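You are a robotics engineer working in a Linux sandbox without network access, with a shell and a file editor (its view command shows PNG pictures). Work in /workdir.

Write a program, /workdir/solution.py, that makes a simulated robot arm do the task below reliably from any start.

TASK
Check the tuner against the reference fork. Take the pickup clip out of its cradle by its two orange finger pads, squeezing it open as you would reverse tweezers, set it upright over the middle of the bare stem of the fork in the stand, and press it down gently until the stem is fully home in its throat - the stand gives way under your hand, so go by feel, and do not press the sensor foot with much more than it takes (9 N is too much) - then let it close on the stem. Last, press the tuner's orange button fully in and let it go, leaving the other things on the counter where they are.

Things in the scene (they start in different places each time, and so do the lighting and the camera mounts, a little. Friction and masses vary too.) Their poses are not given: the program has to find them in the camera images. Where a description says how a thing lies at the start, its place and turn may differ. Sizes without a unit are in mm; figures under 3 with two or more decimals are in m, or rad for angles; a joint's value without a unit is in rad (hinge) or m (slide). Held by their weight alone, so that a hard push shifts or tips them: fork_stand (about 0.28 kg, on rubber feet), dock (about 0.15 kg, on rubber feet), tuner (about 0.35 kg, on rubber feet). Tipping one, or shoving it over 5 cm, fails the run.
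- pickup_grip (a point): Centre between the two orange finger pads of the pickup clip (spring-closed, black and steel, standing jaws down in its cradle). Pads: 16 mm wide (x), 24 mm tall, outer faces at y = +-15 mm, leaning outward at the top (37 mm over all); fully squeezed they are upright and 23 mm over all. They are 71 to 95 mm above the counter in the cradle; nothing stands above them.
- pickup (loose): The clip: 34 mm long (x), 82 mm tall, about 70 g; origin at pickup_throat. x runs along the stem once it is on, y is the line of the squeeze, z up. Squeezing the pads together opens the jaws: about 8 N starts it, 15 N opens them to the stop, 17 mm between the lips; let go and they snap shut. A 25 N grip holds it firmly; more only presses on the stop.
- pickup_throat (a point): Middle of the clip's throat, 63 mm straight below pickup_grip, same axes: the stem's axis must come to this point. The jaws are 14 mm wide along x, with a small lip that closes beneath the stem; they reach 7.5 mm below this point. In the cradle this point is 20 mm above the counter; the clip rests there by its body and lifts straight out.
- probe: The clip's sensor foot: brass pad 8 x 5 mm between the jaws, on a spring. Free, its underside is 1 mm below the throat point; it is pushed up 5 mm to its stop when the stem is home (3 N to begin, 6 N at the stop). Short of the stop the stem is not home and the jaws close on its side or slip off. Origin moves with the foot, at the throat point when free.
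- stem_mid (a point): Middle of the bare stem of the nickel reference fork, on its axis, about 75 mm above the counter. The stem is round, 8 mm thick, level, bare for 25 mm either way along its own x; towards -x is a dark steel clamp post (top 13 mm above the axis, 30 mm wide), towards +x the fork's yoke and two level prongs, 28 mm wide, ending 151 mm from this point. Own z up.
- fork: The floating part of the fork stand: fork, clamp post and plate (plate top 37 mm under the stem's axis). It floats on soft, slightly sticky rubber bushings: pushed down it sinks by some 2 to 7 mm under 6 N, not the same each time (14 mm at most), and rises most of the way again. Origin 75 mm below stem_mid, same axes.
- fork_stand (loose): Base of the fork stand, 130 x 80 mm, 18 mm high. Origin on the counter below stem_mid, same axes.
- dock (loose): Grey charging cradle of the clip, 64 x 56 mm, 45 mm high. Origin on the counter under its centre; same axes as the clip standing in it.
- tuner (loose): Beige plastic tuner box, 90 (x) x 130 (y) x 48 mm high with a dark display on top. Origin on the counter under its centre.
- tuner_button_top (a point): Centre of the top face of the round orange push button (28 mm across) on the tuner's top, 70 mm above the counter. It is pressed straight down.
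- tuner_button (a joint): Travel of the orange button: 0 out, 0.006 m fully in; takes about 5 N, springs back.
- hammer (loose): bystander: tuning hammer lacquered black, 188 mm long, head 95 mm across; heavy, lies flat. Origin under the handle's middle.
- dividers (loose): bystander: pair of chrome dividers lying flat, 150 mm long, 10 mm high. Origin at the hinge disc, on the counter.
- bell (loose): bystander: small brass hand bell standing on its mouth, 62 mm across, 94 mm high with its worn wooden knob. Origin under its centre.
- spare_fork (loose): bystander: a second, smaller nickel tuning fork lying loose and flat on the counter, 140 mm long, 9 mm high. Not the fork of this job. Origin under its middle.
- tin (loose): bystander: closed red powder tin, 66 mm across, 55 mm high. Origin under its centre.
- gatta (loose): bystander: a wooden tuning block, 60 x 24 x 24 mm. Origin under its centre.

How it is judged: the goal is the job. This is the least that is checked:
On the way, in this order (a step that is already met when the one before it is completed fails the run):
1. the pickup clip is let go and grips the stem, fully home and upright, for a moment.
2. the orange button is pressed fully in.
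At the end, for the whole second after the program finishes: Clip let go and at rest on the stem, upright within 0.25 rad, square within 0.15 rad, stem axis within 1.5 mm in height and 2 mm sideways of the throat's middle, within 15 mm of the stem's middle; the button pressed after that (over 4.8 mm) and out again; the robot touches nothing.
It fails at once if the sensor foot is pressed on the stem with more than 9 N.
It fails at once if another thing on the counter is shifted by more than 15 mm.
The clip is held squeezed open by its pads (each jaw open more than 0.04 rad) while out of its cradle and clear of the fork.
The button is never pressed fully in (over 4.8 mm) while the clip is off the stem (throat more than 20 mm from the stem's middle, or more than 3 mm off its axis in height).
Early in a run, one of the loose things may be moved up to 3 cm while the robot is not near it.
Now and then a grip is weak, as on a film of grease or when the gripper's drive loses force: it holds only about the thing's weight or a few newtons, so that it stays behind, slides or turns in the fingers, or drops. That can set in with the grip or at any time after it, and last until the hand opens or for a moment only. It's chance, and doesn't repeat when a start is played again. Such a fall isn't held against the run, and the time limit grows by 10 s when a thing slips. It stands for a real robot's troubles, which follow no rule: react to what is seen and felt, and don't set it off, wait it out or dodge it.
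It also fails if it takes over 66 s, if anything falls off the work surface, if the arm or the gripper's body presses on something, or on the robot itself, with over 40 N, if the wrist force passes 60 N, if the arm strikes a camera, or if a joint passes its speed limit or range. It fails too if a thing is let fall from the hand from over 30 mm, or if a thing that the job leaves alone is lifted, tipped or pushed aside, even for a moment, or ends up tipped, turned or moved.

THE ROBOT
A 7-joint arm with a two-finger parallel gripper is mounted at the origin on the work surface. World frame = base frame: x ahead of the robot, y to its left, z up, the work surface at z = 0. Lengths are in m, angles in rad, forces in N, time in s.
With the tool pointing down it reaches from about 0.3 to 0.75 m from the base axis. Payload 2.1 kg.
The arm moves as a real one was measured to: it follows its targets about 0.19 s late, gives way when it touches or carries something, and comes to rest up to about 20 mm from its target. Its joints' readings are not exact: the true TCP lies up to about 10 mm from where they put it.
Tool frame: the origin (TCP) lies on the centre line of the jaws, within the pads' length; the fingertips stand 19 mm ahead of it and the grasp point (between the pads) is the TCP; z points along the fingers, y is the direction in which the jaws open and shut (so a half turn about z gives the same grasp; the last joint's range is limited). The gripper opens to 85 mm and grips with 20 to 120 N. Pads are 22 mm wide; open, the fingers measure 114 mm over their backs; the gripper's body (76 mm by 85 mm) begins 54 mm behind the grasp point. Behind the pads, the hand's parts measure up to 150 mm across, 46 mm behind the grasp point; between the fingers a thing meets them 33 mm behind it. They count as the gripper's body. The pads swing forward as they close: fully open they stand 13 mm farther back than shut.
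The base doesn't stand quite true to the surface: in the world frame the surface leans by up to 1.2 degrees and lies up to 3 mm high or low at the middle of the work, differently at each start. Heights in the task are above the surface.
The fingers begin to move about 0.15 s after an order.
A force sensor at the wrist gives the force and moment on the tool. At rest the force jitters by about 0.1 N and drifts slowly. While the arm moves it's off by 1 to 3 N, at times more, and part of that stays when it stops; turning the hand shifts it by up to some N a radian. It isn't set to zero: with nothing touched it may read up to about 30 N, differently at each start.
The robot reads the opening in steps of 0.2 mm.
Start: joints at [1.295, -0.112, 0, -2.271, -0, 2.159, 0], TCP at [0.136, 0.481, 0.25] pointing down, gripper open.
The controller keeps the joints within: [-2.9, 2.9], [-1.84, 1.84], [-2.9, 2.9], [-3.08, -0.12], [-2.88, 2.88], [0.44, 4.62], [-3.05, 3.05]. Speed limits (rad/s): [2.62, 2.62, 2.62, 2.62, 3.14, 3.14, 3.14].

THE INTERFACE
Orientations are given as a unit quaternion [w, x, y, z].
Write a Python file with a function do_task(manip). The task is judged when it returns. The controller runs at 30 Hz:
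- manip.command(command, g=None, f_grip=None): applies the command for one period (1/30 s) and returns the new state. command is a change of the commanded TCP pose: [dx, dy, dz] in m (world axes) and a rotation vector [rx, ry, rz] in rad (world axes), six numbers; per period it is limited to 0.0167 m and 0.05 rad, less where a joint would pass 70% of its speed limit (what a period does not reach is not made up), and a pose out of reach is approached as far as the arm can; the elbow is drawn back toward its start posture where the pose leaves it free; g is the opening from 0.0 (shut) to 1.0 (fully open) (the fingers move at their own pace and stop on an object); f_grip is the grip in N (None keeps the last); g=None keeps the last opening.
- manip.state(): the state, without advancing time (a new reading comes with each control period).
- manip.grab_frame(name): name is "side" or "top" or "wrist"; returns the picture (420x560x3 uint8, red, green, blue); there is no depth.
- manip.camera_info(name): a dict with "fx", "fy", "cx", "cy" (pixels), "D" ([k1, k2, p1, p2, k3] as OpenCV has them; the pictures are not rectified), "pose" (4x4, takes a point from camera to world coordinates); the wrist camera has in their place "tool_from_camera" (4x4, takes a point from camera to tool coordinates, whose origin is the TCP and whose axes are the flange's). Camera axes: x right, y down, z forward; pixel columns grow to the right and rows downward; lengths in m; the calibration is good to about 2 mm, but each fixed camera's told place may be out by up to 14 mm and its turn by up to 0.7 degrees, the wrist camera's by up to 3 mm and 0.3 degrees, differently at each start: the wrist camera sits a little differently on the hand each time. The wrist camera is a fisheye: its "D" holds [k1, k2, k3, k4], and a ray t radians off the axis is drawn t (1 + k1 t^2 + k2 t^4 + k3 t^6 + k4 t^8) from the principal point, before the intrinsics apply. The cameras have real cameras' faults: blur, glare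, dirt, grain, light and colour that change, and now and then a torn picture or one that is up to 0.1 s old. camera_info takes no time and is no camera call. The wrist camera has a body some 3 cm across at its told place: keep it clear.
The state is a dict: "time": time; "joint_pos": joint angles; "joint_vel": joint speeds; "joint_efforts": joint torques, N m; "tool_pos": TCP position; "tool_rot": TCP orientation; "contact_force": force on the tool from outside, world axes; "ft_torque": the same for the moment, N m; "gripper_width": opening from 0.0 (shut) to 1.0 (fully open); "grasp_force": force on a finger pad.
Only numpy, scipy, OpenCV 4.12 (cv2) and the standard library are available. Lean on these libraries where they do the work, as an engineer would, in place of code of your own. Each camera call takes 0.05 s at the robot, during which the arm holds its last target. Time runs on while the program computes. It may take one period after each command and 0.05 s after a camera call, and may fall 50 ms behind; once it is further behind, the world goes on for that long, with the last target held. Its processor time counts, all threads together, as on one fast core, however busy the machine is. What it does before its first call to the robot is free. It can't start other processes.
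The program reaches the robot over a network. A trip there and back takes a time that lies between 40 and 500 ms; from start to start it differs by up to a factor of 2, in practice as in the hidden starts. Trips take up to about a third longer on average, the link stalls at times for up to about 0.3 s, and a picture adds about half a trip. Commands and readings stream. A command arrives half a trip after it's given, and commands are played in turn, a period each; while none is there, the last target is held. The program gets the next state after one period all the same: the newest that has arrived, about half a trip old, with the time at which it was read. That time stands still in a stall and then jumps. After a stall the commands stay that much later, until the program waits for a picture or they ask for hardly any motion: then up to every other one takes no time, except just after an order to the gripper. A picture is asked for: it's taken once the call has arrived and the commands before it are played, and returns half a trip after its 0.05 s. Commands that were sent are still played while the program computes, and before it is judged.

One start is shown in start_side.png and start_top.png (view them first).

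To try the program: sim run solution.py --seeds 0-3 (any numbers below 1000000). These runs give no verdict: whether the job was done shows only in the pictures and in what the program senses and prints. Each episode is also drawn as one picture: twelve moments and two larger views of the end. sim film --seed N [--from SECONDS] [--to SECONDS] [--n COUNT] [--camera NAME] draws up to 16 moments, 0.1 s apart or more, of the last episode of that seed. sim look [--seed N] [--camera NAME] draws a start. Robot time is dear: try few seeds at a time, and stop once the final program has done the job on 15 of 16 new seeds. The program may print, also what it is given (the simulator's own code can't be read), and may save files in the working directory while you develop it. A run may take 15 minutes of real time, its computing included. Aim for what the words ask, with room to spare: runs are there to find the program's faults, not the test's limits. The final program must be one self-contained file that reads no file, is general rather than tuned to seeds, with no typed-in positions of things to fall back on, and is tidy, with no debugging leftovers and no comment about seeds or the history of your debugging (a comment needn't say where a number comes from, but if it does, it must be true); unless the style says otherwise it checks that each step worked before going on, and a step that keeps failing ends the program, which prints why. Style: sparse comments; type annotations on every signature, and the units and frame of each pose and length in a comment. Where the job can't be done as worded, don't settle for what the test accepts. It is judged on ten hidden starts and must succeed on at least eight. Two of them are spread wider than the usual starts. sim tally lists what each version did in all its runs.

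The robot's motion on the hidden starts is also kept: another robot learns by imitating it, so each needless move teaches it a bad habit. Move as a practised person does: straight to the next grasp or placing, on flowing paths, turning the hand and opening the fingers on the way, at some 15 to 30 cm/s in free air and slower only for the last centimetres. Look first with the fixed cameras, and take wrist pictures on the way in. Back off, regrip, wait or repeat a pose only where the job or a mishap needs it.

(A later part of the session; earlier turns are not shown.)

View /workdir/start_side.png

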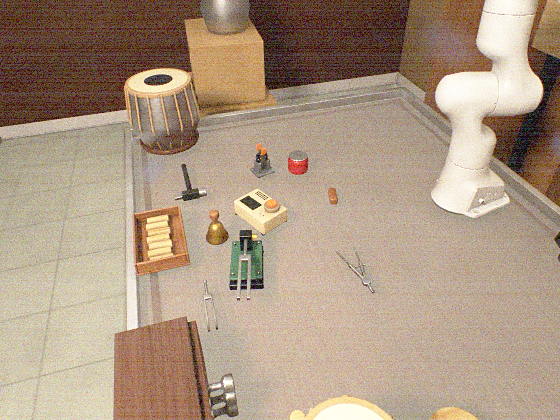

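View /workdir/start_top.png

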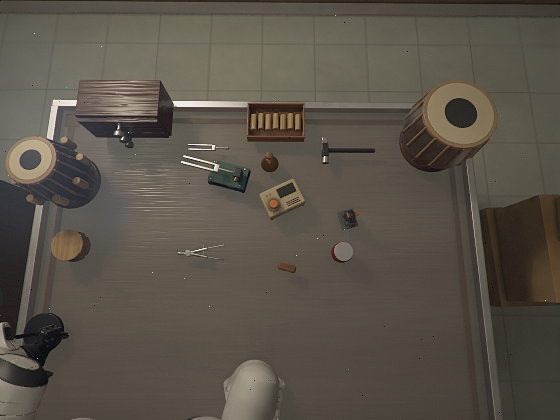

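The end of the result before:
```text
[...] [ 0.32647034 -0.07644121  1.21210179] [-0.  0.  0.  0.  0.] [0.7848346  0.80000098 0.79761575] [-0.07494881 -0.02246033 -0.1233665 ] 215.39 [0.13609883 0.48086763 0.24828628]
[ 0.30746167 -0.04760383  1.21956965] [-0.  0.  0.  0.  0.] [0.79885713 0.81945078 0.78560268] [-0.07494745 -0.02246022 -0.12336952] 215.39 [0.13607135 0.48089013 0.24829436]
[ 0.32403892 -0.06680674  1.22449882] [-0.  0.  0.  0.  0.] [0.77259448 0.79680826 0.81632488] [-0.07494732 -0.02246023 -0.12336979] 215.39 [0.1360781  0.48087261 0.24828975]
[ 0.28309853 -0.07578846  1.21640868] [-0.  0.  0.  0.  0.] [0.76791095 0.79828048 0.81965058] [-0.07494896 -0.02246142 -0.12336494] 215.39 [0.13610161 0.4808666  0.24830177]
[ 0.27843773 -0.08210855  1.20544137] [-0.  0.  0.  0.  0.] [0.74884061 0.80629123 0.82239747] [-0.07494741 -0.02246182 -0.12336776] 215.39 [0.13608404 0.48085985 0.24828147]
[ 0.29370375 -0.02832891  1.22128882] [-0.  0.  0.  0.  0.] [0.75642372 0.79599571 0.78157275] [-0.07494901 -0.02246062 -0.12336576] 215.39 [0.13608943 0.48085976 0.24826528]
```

```bash
cd /workdir; cat > ex1.py <<'E'
import numpy as np, pickle
from scipy.spatial.transform import Rotation as Rot
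def Rq(q): return Rot.from_quat(np.r_[q[1:],q[0]])
def down(y): return Rot.from_euler('z',y)*Rot.from_euler('x',np.pi)
def do_task(m):
    s=m.state(); cp=np.array([0.136,0.481,0.25]); cp=s['tool_pos'].copy(); cR=Rq(s['tool_rot'])
    log=[];fr=[]
    def step(p,R,g=None):
        nonlocal cp,cR
        s=m.command(np.r_[p-cp,(R*cR.inv()).as_rotvec()],g); cp=p.copy();cR=R
        log.append((s,cp.copy(),cR.as_quat())); return s
    def go(p,y,T,g=None):
        p=np.array(p);p0=cp.copy();R0=cR;rv=(down(np.radians(y))*R0.inv()).as_rotvec();n=int(T*30)
        for k in range(1,n+1):
            u=k/n;u=u*u*(3-2*u); step(p0+(p-p0)*u,Rot.from_rotvec(rv*u)*R0,g)
    def hold(T):
        for k in range(int(T*30)): step(cp,cR)
    def pic(n):
        s0=m.state();im=m.grab_frame('wrist');s1=m.state();fr.append((n,im,s0,s1,len(log)))
        s=m.state();print(n,round(s0['time'],2),round(s['time'],2),np.round((s['tool_pos']-cp)*1e3,1),np.round(np.degrees((Rq(s['tool_rot'])*cR.inv()).as_rotvec()),2),np.round(s['contact_force'],1))
    F=[.533,.166]; C=[.445,-.224]
    go([*F,.25],56,2.5);hold(.8);pic('f1')
    go([*F,.16],56,1.);hold(.8);pic('f2')
    go([*F,.115],56,.7,.3);hold(.8);pic('f3')
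    go([F[0]+.05,F[1]-.035,.13],-20,1.5,.3);hold(.8);pic('f4')
    go([F[0]+.02,F[1]+.02,.13],-124,2,.3);hold(.8);pic('f5')
    go([.62,-.13,.18],0,2.5,1.);hold(.8);pic('t1')
    go([.66,-.139,.125],0,1,0.);hold(.8);pic('t2')
    go([*C,.2],25,1.5,1.);hold(.8);pic('c1')
    go([*C,.135],25,.8,.7);hold(.8);pic('c2')
    go([C[0]+.05,C[1]-.03,.135],-40,1.5,1);hold(.8);pic('c3')
    p=cp.copy()
    go(p+[0,0,.02],-40,.5);hold(.7)
    for d in ([.001,0,0],[.002,0,0],[-.003,0,0],[0,.001,0],[0,.002,0],[0,-.003,0]):
        step(cp+d,cR);hold(.7);pic('s')
    p=cp.copy()
    for k in range(90): step(p-[0,0,.004*k/30],cR)
    hold(1.)
    pickle.dump(dict(log=log,fr=fr,info=m.camera_info('wrist')),open('data/ex1.pkl','wb'))
E
sim run ex1.py --seeds 0
cat > t1.py <<'E'
import pickle,numpy as np,cv2
d=pickle.load(open('data/ex1.pkl','rb'))
ims=[]
for n,im,*_ in d['fr'][:10]:
    cv2.imwrite(f'pics/{n}.png',cv2.resize(im[...,::-1],None,fx=3,fy=3,interpolation=cv2.INTER_CUBIC))
    im=im[...,::-1].copy();cv2.putText(im,n,(5,20),0,.7,(0,255,255),2);ims.append(im)
ims+=[ims[0]*0]*2
cv2.imwrite('pics/m.png',np.vstack([np.hstack(ims[r*3:r*3+3]) for r in range(4)]))
E
python3 t1.py
```

View /workdir/pics/m.png

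```text
seed 0: ran (37.18 s, 0.05 s of it while the program computed)
  peaks (forces smoothed over 0.04 s; joint_speed as a share of its limit): {'wrist_N': 0.89, 'joint_speed': 0.51}
  printed:
    f1 3.27 3.42 [-1.7 -0.1 -3.8] [-0.1  -1.08 -0.68] [ 4.1  5.2 -9.4]
    f2 5.22 5.38 [-1.5  0.1 -2.3] [-0.72  0.62 -0.83] [ 4.1  5.4 -9.3]
    f3 6.88 7.03 [-2.1  0.2 -2.2] [-0.58  0.63 -0.8 ] [ 4.1  5.1 -9.3]
    f4 9.33 9.55 [-2.3 -0.2 -2.3] [-0.02 -1.09  1.15] [ 5.9  1.2 -9.4]
    f5 12.36 12.53 [ 5.6  1.6 -5.8] [-0.38 -0.29  1.11] [ 0.5 -1.  -9.3]
    t1 15.82 15.99 [-1.3  4.3 -2.9] [ 0.17 -1.13 -1.35] [ 5.9  2.3 -9.2]
    t2 17.79 17.96 [-5.7  4.3 -1.7] [ 0.2   0.35 -1.34] [ 5.8  2.3 -9.6]
    c1 20.26 20.43 [ 4.9  2.9 -4. ] [ 1.15  0.42 -1.34] [ 5.5  3.7 -9.4]
    c2 22.02 22.18 [-0.4  4.1 -2. ] [ 0.8   0.59 -1.27] [ 5.5  4.1 -9.3]
    c3 24.48 24.86 [-2.4  0.3 -2.1] [-0.6  -0.97  1.2 ] [ 5.5  0.2 -9.3]
    s 26.79 26.92 [ 2.3 -0.2 -8.3] [-0.32 -0.82  1.09] [ 5.2 -0.  -9.4]
    s 27.68 27.98 [ 1.7  0.4 -7.2] [-0.27 -0.92  1.06] [ 5.1 -0.  -9.3]
    s 28.72 29.11 [ 4.  -0.5 -7.4] [-0.21 -0.89  0.93] [ 5.3  0.1 -9.2]
    s 29.84 30.0 [ 4.4 -0.7 -7.4] [-0.16 -0.91  1.  ] [ 5.3  0.1 -9.4]
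    s 30.73 30.9 [ 5.2 -0.9 -7.4] [-0.11 -0.92  1.  ] [ 5.4  0.  -9.3]
    s 31.63 31.79 [ 4.1 -0.  -7.4] [-0.11 -0.92  0.75] [ 5.3  0.2 -9.4]
seed 0 drawn, picture: /workdir/pics/film_25_0.png
1 run
```

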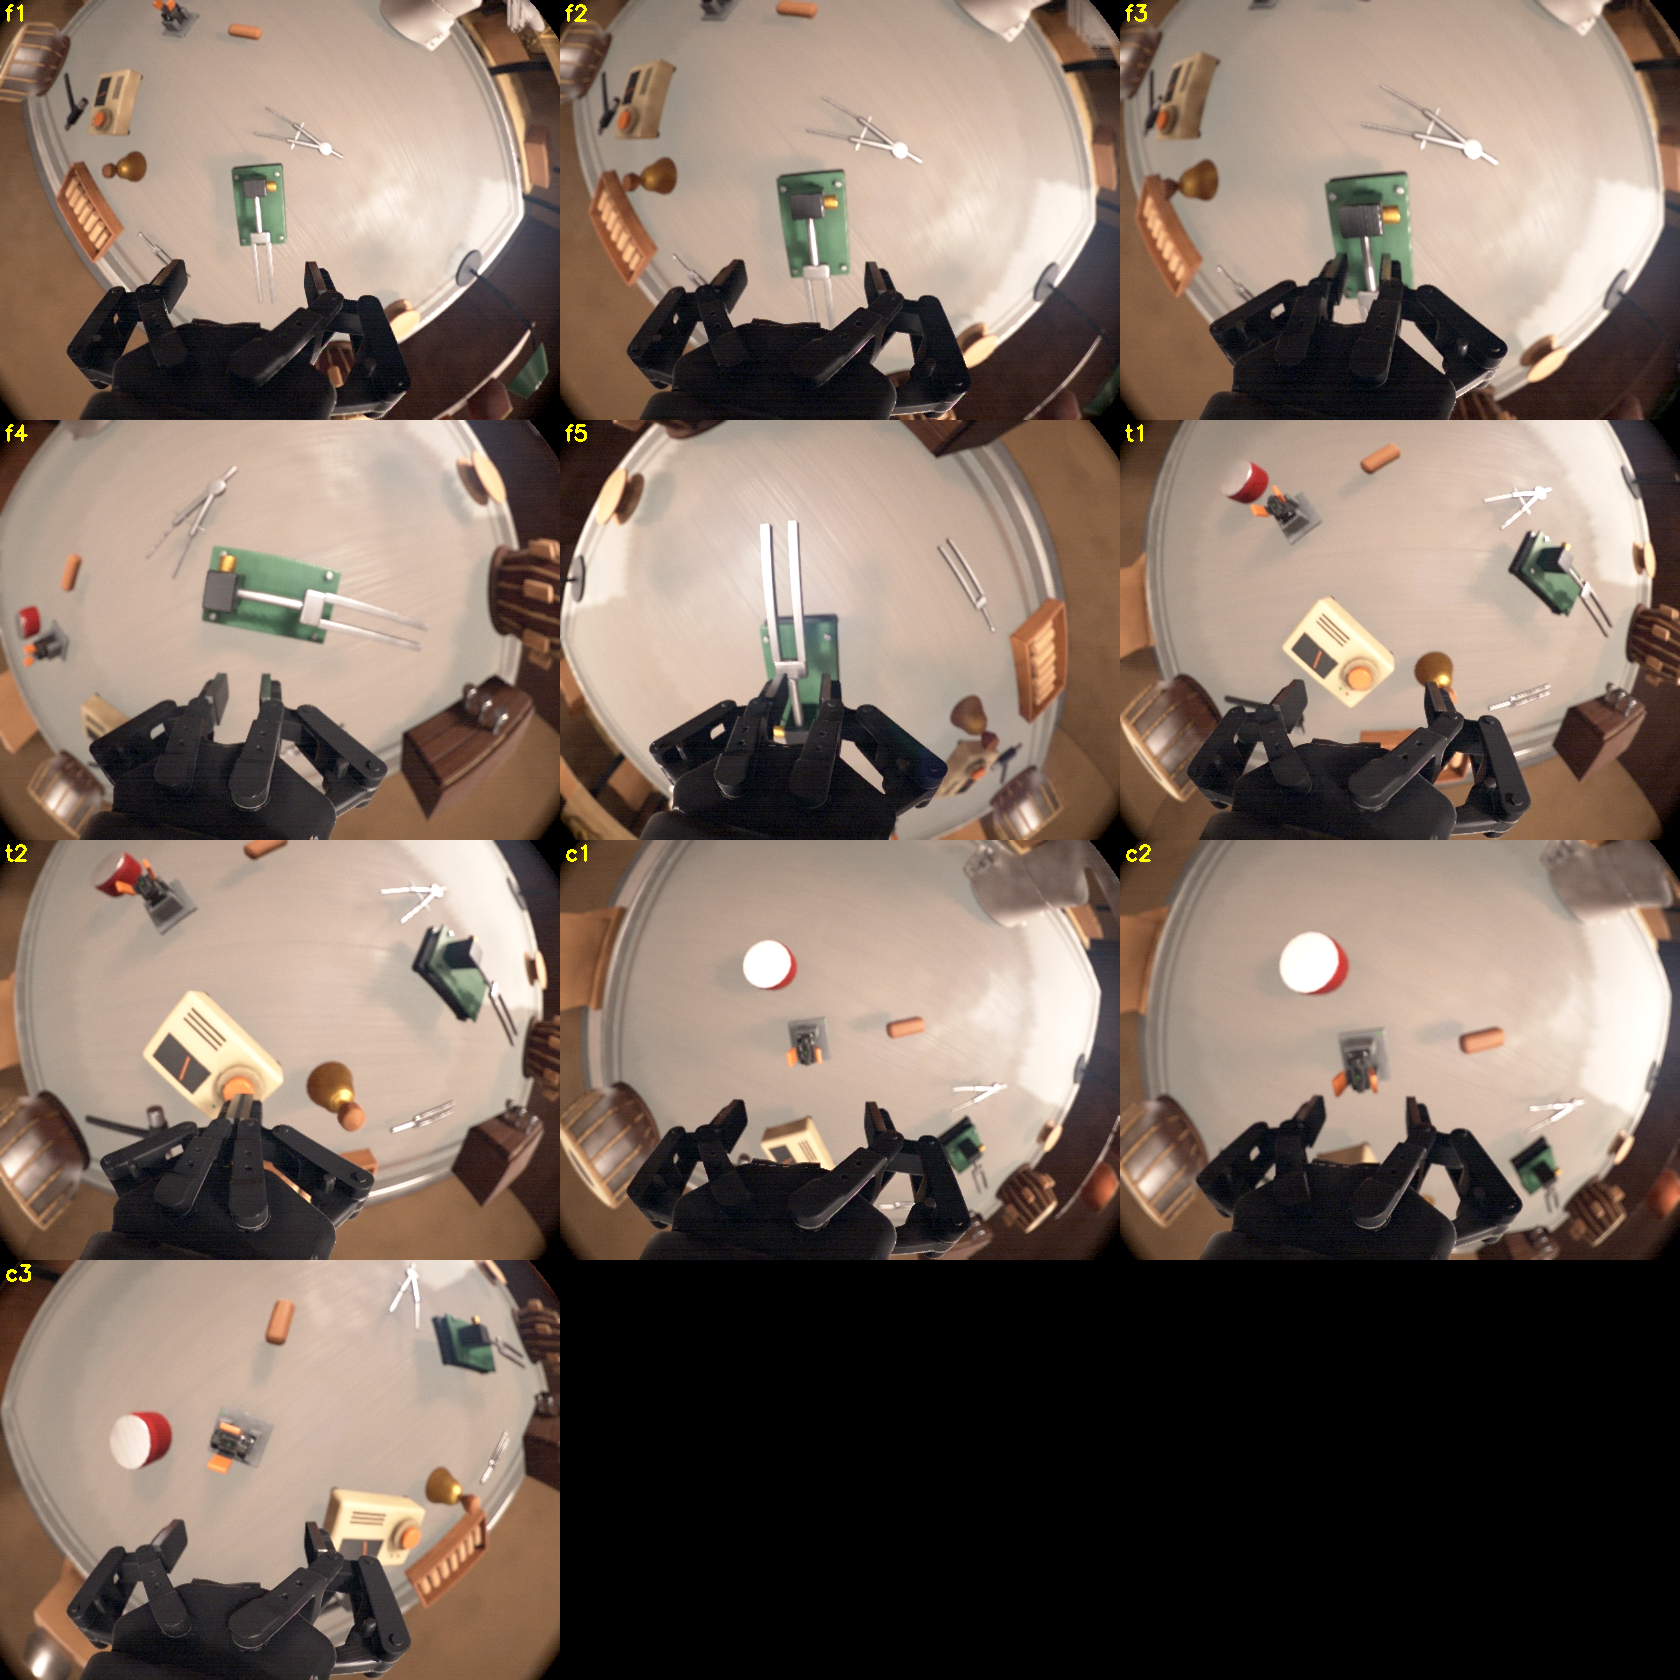

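```bash
cd /workdir; cat > plot.py <<'E'
import numpy as np,cv2
def plot(name,t,panels,W=1500,H=230):
    out=[]
    cols=[(0,0,255),(0,150,0),(255,0,0),(0,160,220),(200,0,200),(120,120,0)]
    for title,Y in panels:
        Y=np.asarray(Y,float).reshape(len(t),-1);im=np.full((H,W,3),255,np.uint8)
        lo,hi=np.nanmin(Y),np.nanmax(Y);hi+=1e-9
        X=60+(t-t[0])/(t[-1]-t[0])*(W-70);fy=lambda y:H-15-(y-lo)/(hi-lo)*(H-30)
        st=10**np.floor(np.log10((hi-lo)/2));st*=1 if (hi-lo)/st<10 else 2
        for y in np.arange(np.ceil(lo/st)*st,hi,st):
            cv2.line(im,(60,int(fy(y))),(W,int(fy(y))),(220,)*3);cv2.putText(im,'%g'%round(y,4),(2,int(fy(y))+4),0,.4,(0,0,0))
        for s in np.arange(np.ceil(t[0]),t[-1]):
            x=int(np.interp(s,[t[0],t[-1]],[60,W-10]));cv2.line(im,(x,0),(x,H),(220,)*3);cv2.putText(im,'%d'%s,(x,H-2),0,.4,(0,0,0))
        for k in range(Y.shape[1]): cv2.polylines(im,[np.int32(np.c_[X,fy(Y[:,k])]*8)],False,cols[k%6],1,cv2.LINE_AA,3)
        cv2.putText(im,title,(70,14),0,.5,(0,0,0));im[-1]=0;out.append(im)
    cv2.imwrite(name,np.vstack(out))
E
cat > t2.py <<'E'
import pickle,numpy as np,cv2
from plot import plot
from scipy.spatial.transform import Rotation as Rot
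d=pickle.load(open('data/ex1.pkl','rb'));L=d['log']
t=np.array([l[0]['time'] for l in L]);P=np.array([l[0]['tool_pos'] for l in L]);C=np.array([l[1] for l in L]);F=np.array([l[0]['contact_force'] for l in L])
k=t>24.8
plot('pics/p.png',t[k],[(a,np.c_[P[k,i],C[k,i]]*1e3) for i,a in enumerate('xyz')]+[('F',F[k]-F[k][0])])
plot('pics/p2.png',t,[('pos',np.c_[P,C]),('F',F-F[0]),('w',[l[0]['gripper_width'] for l in L]),('dt',np.r_[0,np.diff(t)])])
fr={f[0]:f[1] for f in d['fr']}
def crop(n,x,y,w,h,z): return cv2.resize(fr[n][y:y+h,x:x+w,::-1],None,fx=z,fy=z,interpolation=cv2.INTER_CUBIC)
cv2.imwrite('pics/m.png',np.vstack([np.hstack([crop('c2',190,175,100,100,6),crop('c3',190,130,100,100,6),crop('t2',110,0,100,100,6)]),np.hstack([crop('f2',180,160,150,150,4),crop('f3',170,160,150,150,4),crop('t1',150,160,150,150,4)])]))
E
python3 t2.py
```

View /workdir/pics/m.png

View /workdir/pics/p.png

View /workdir/pics/p2.png

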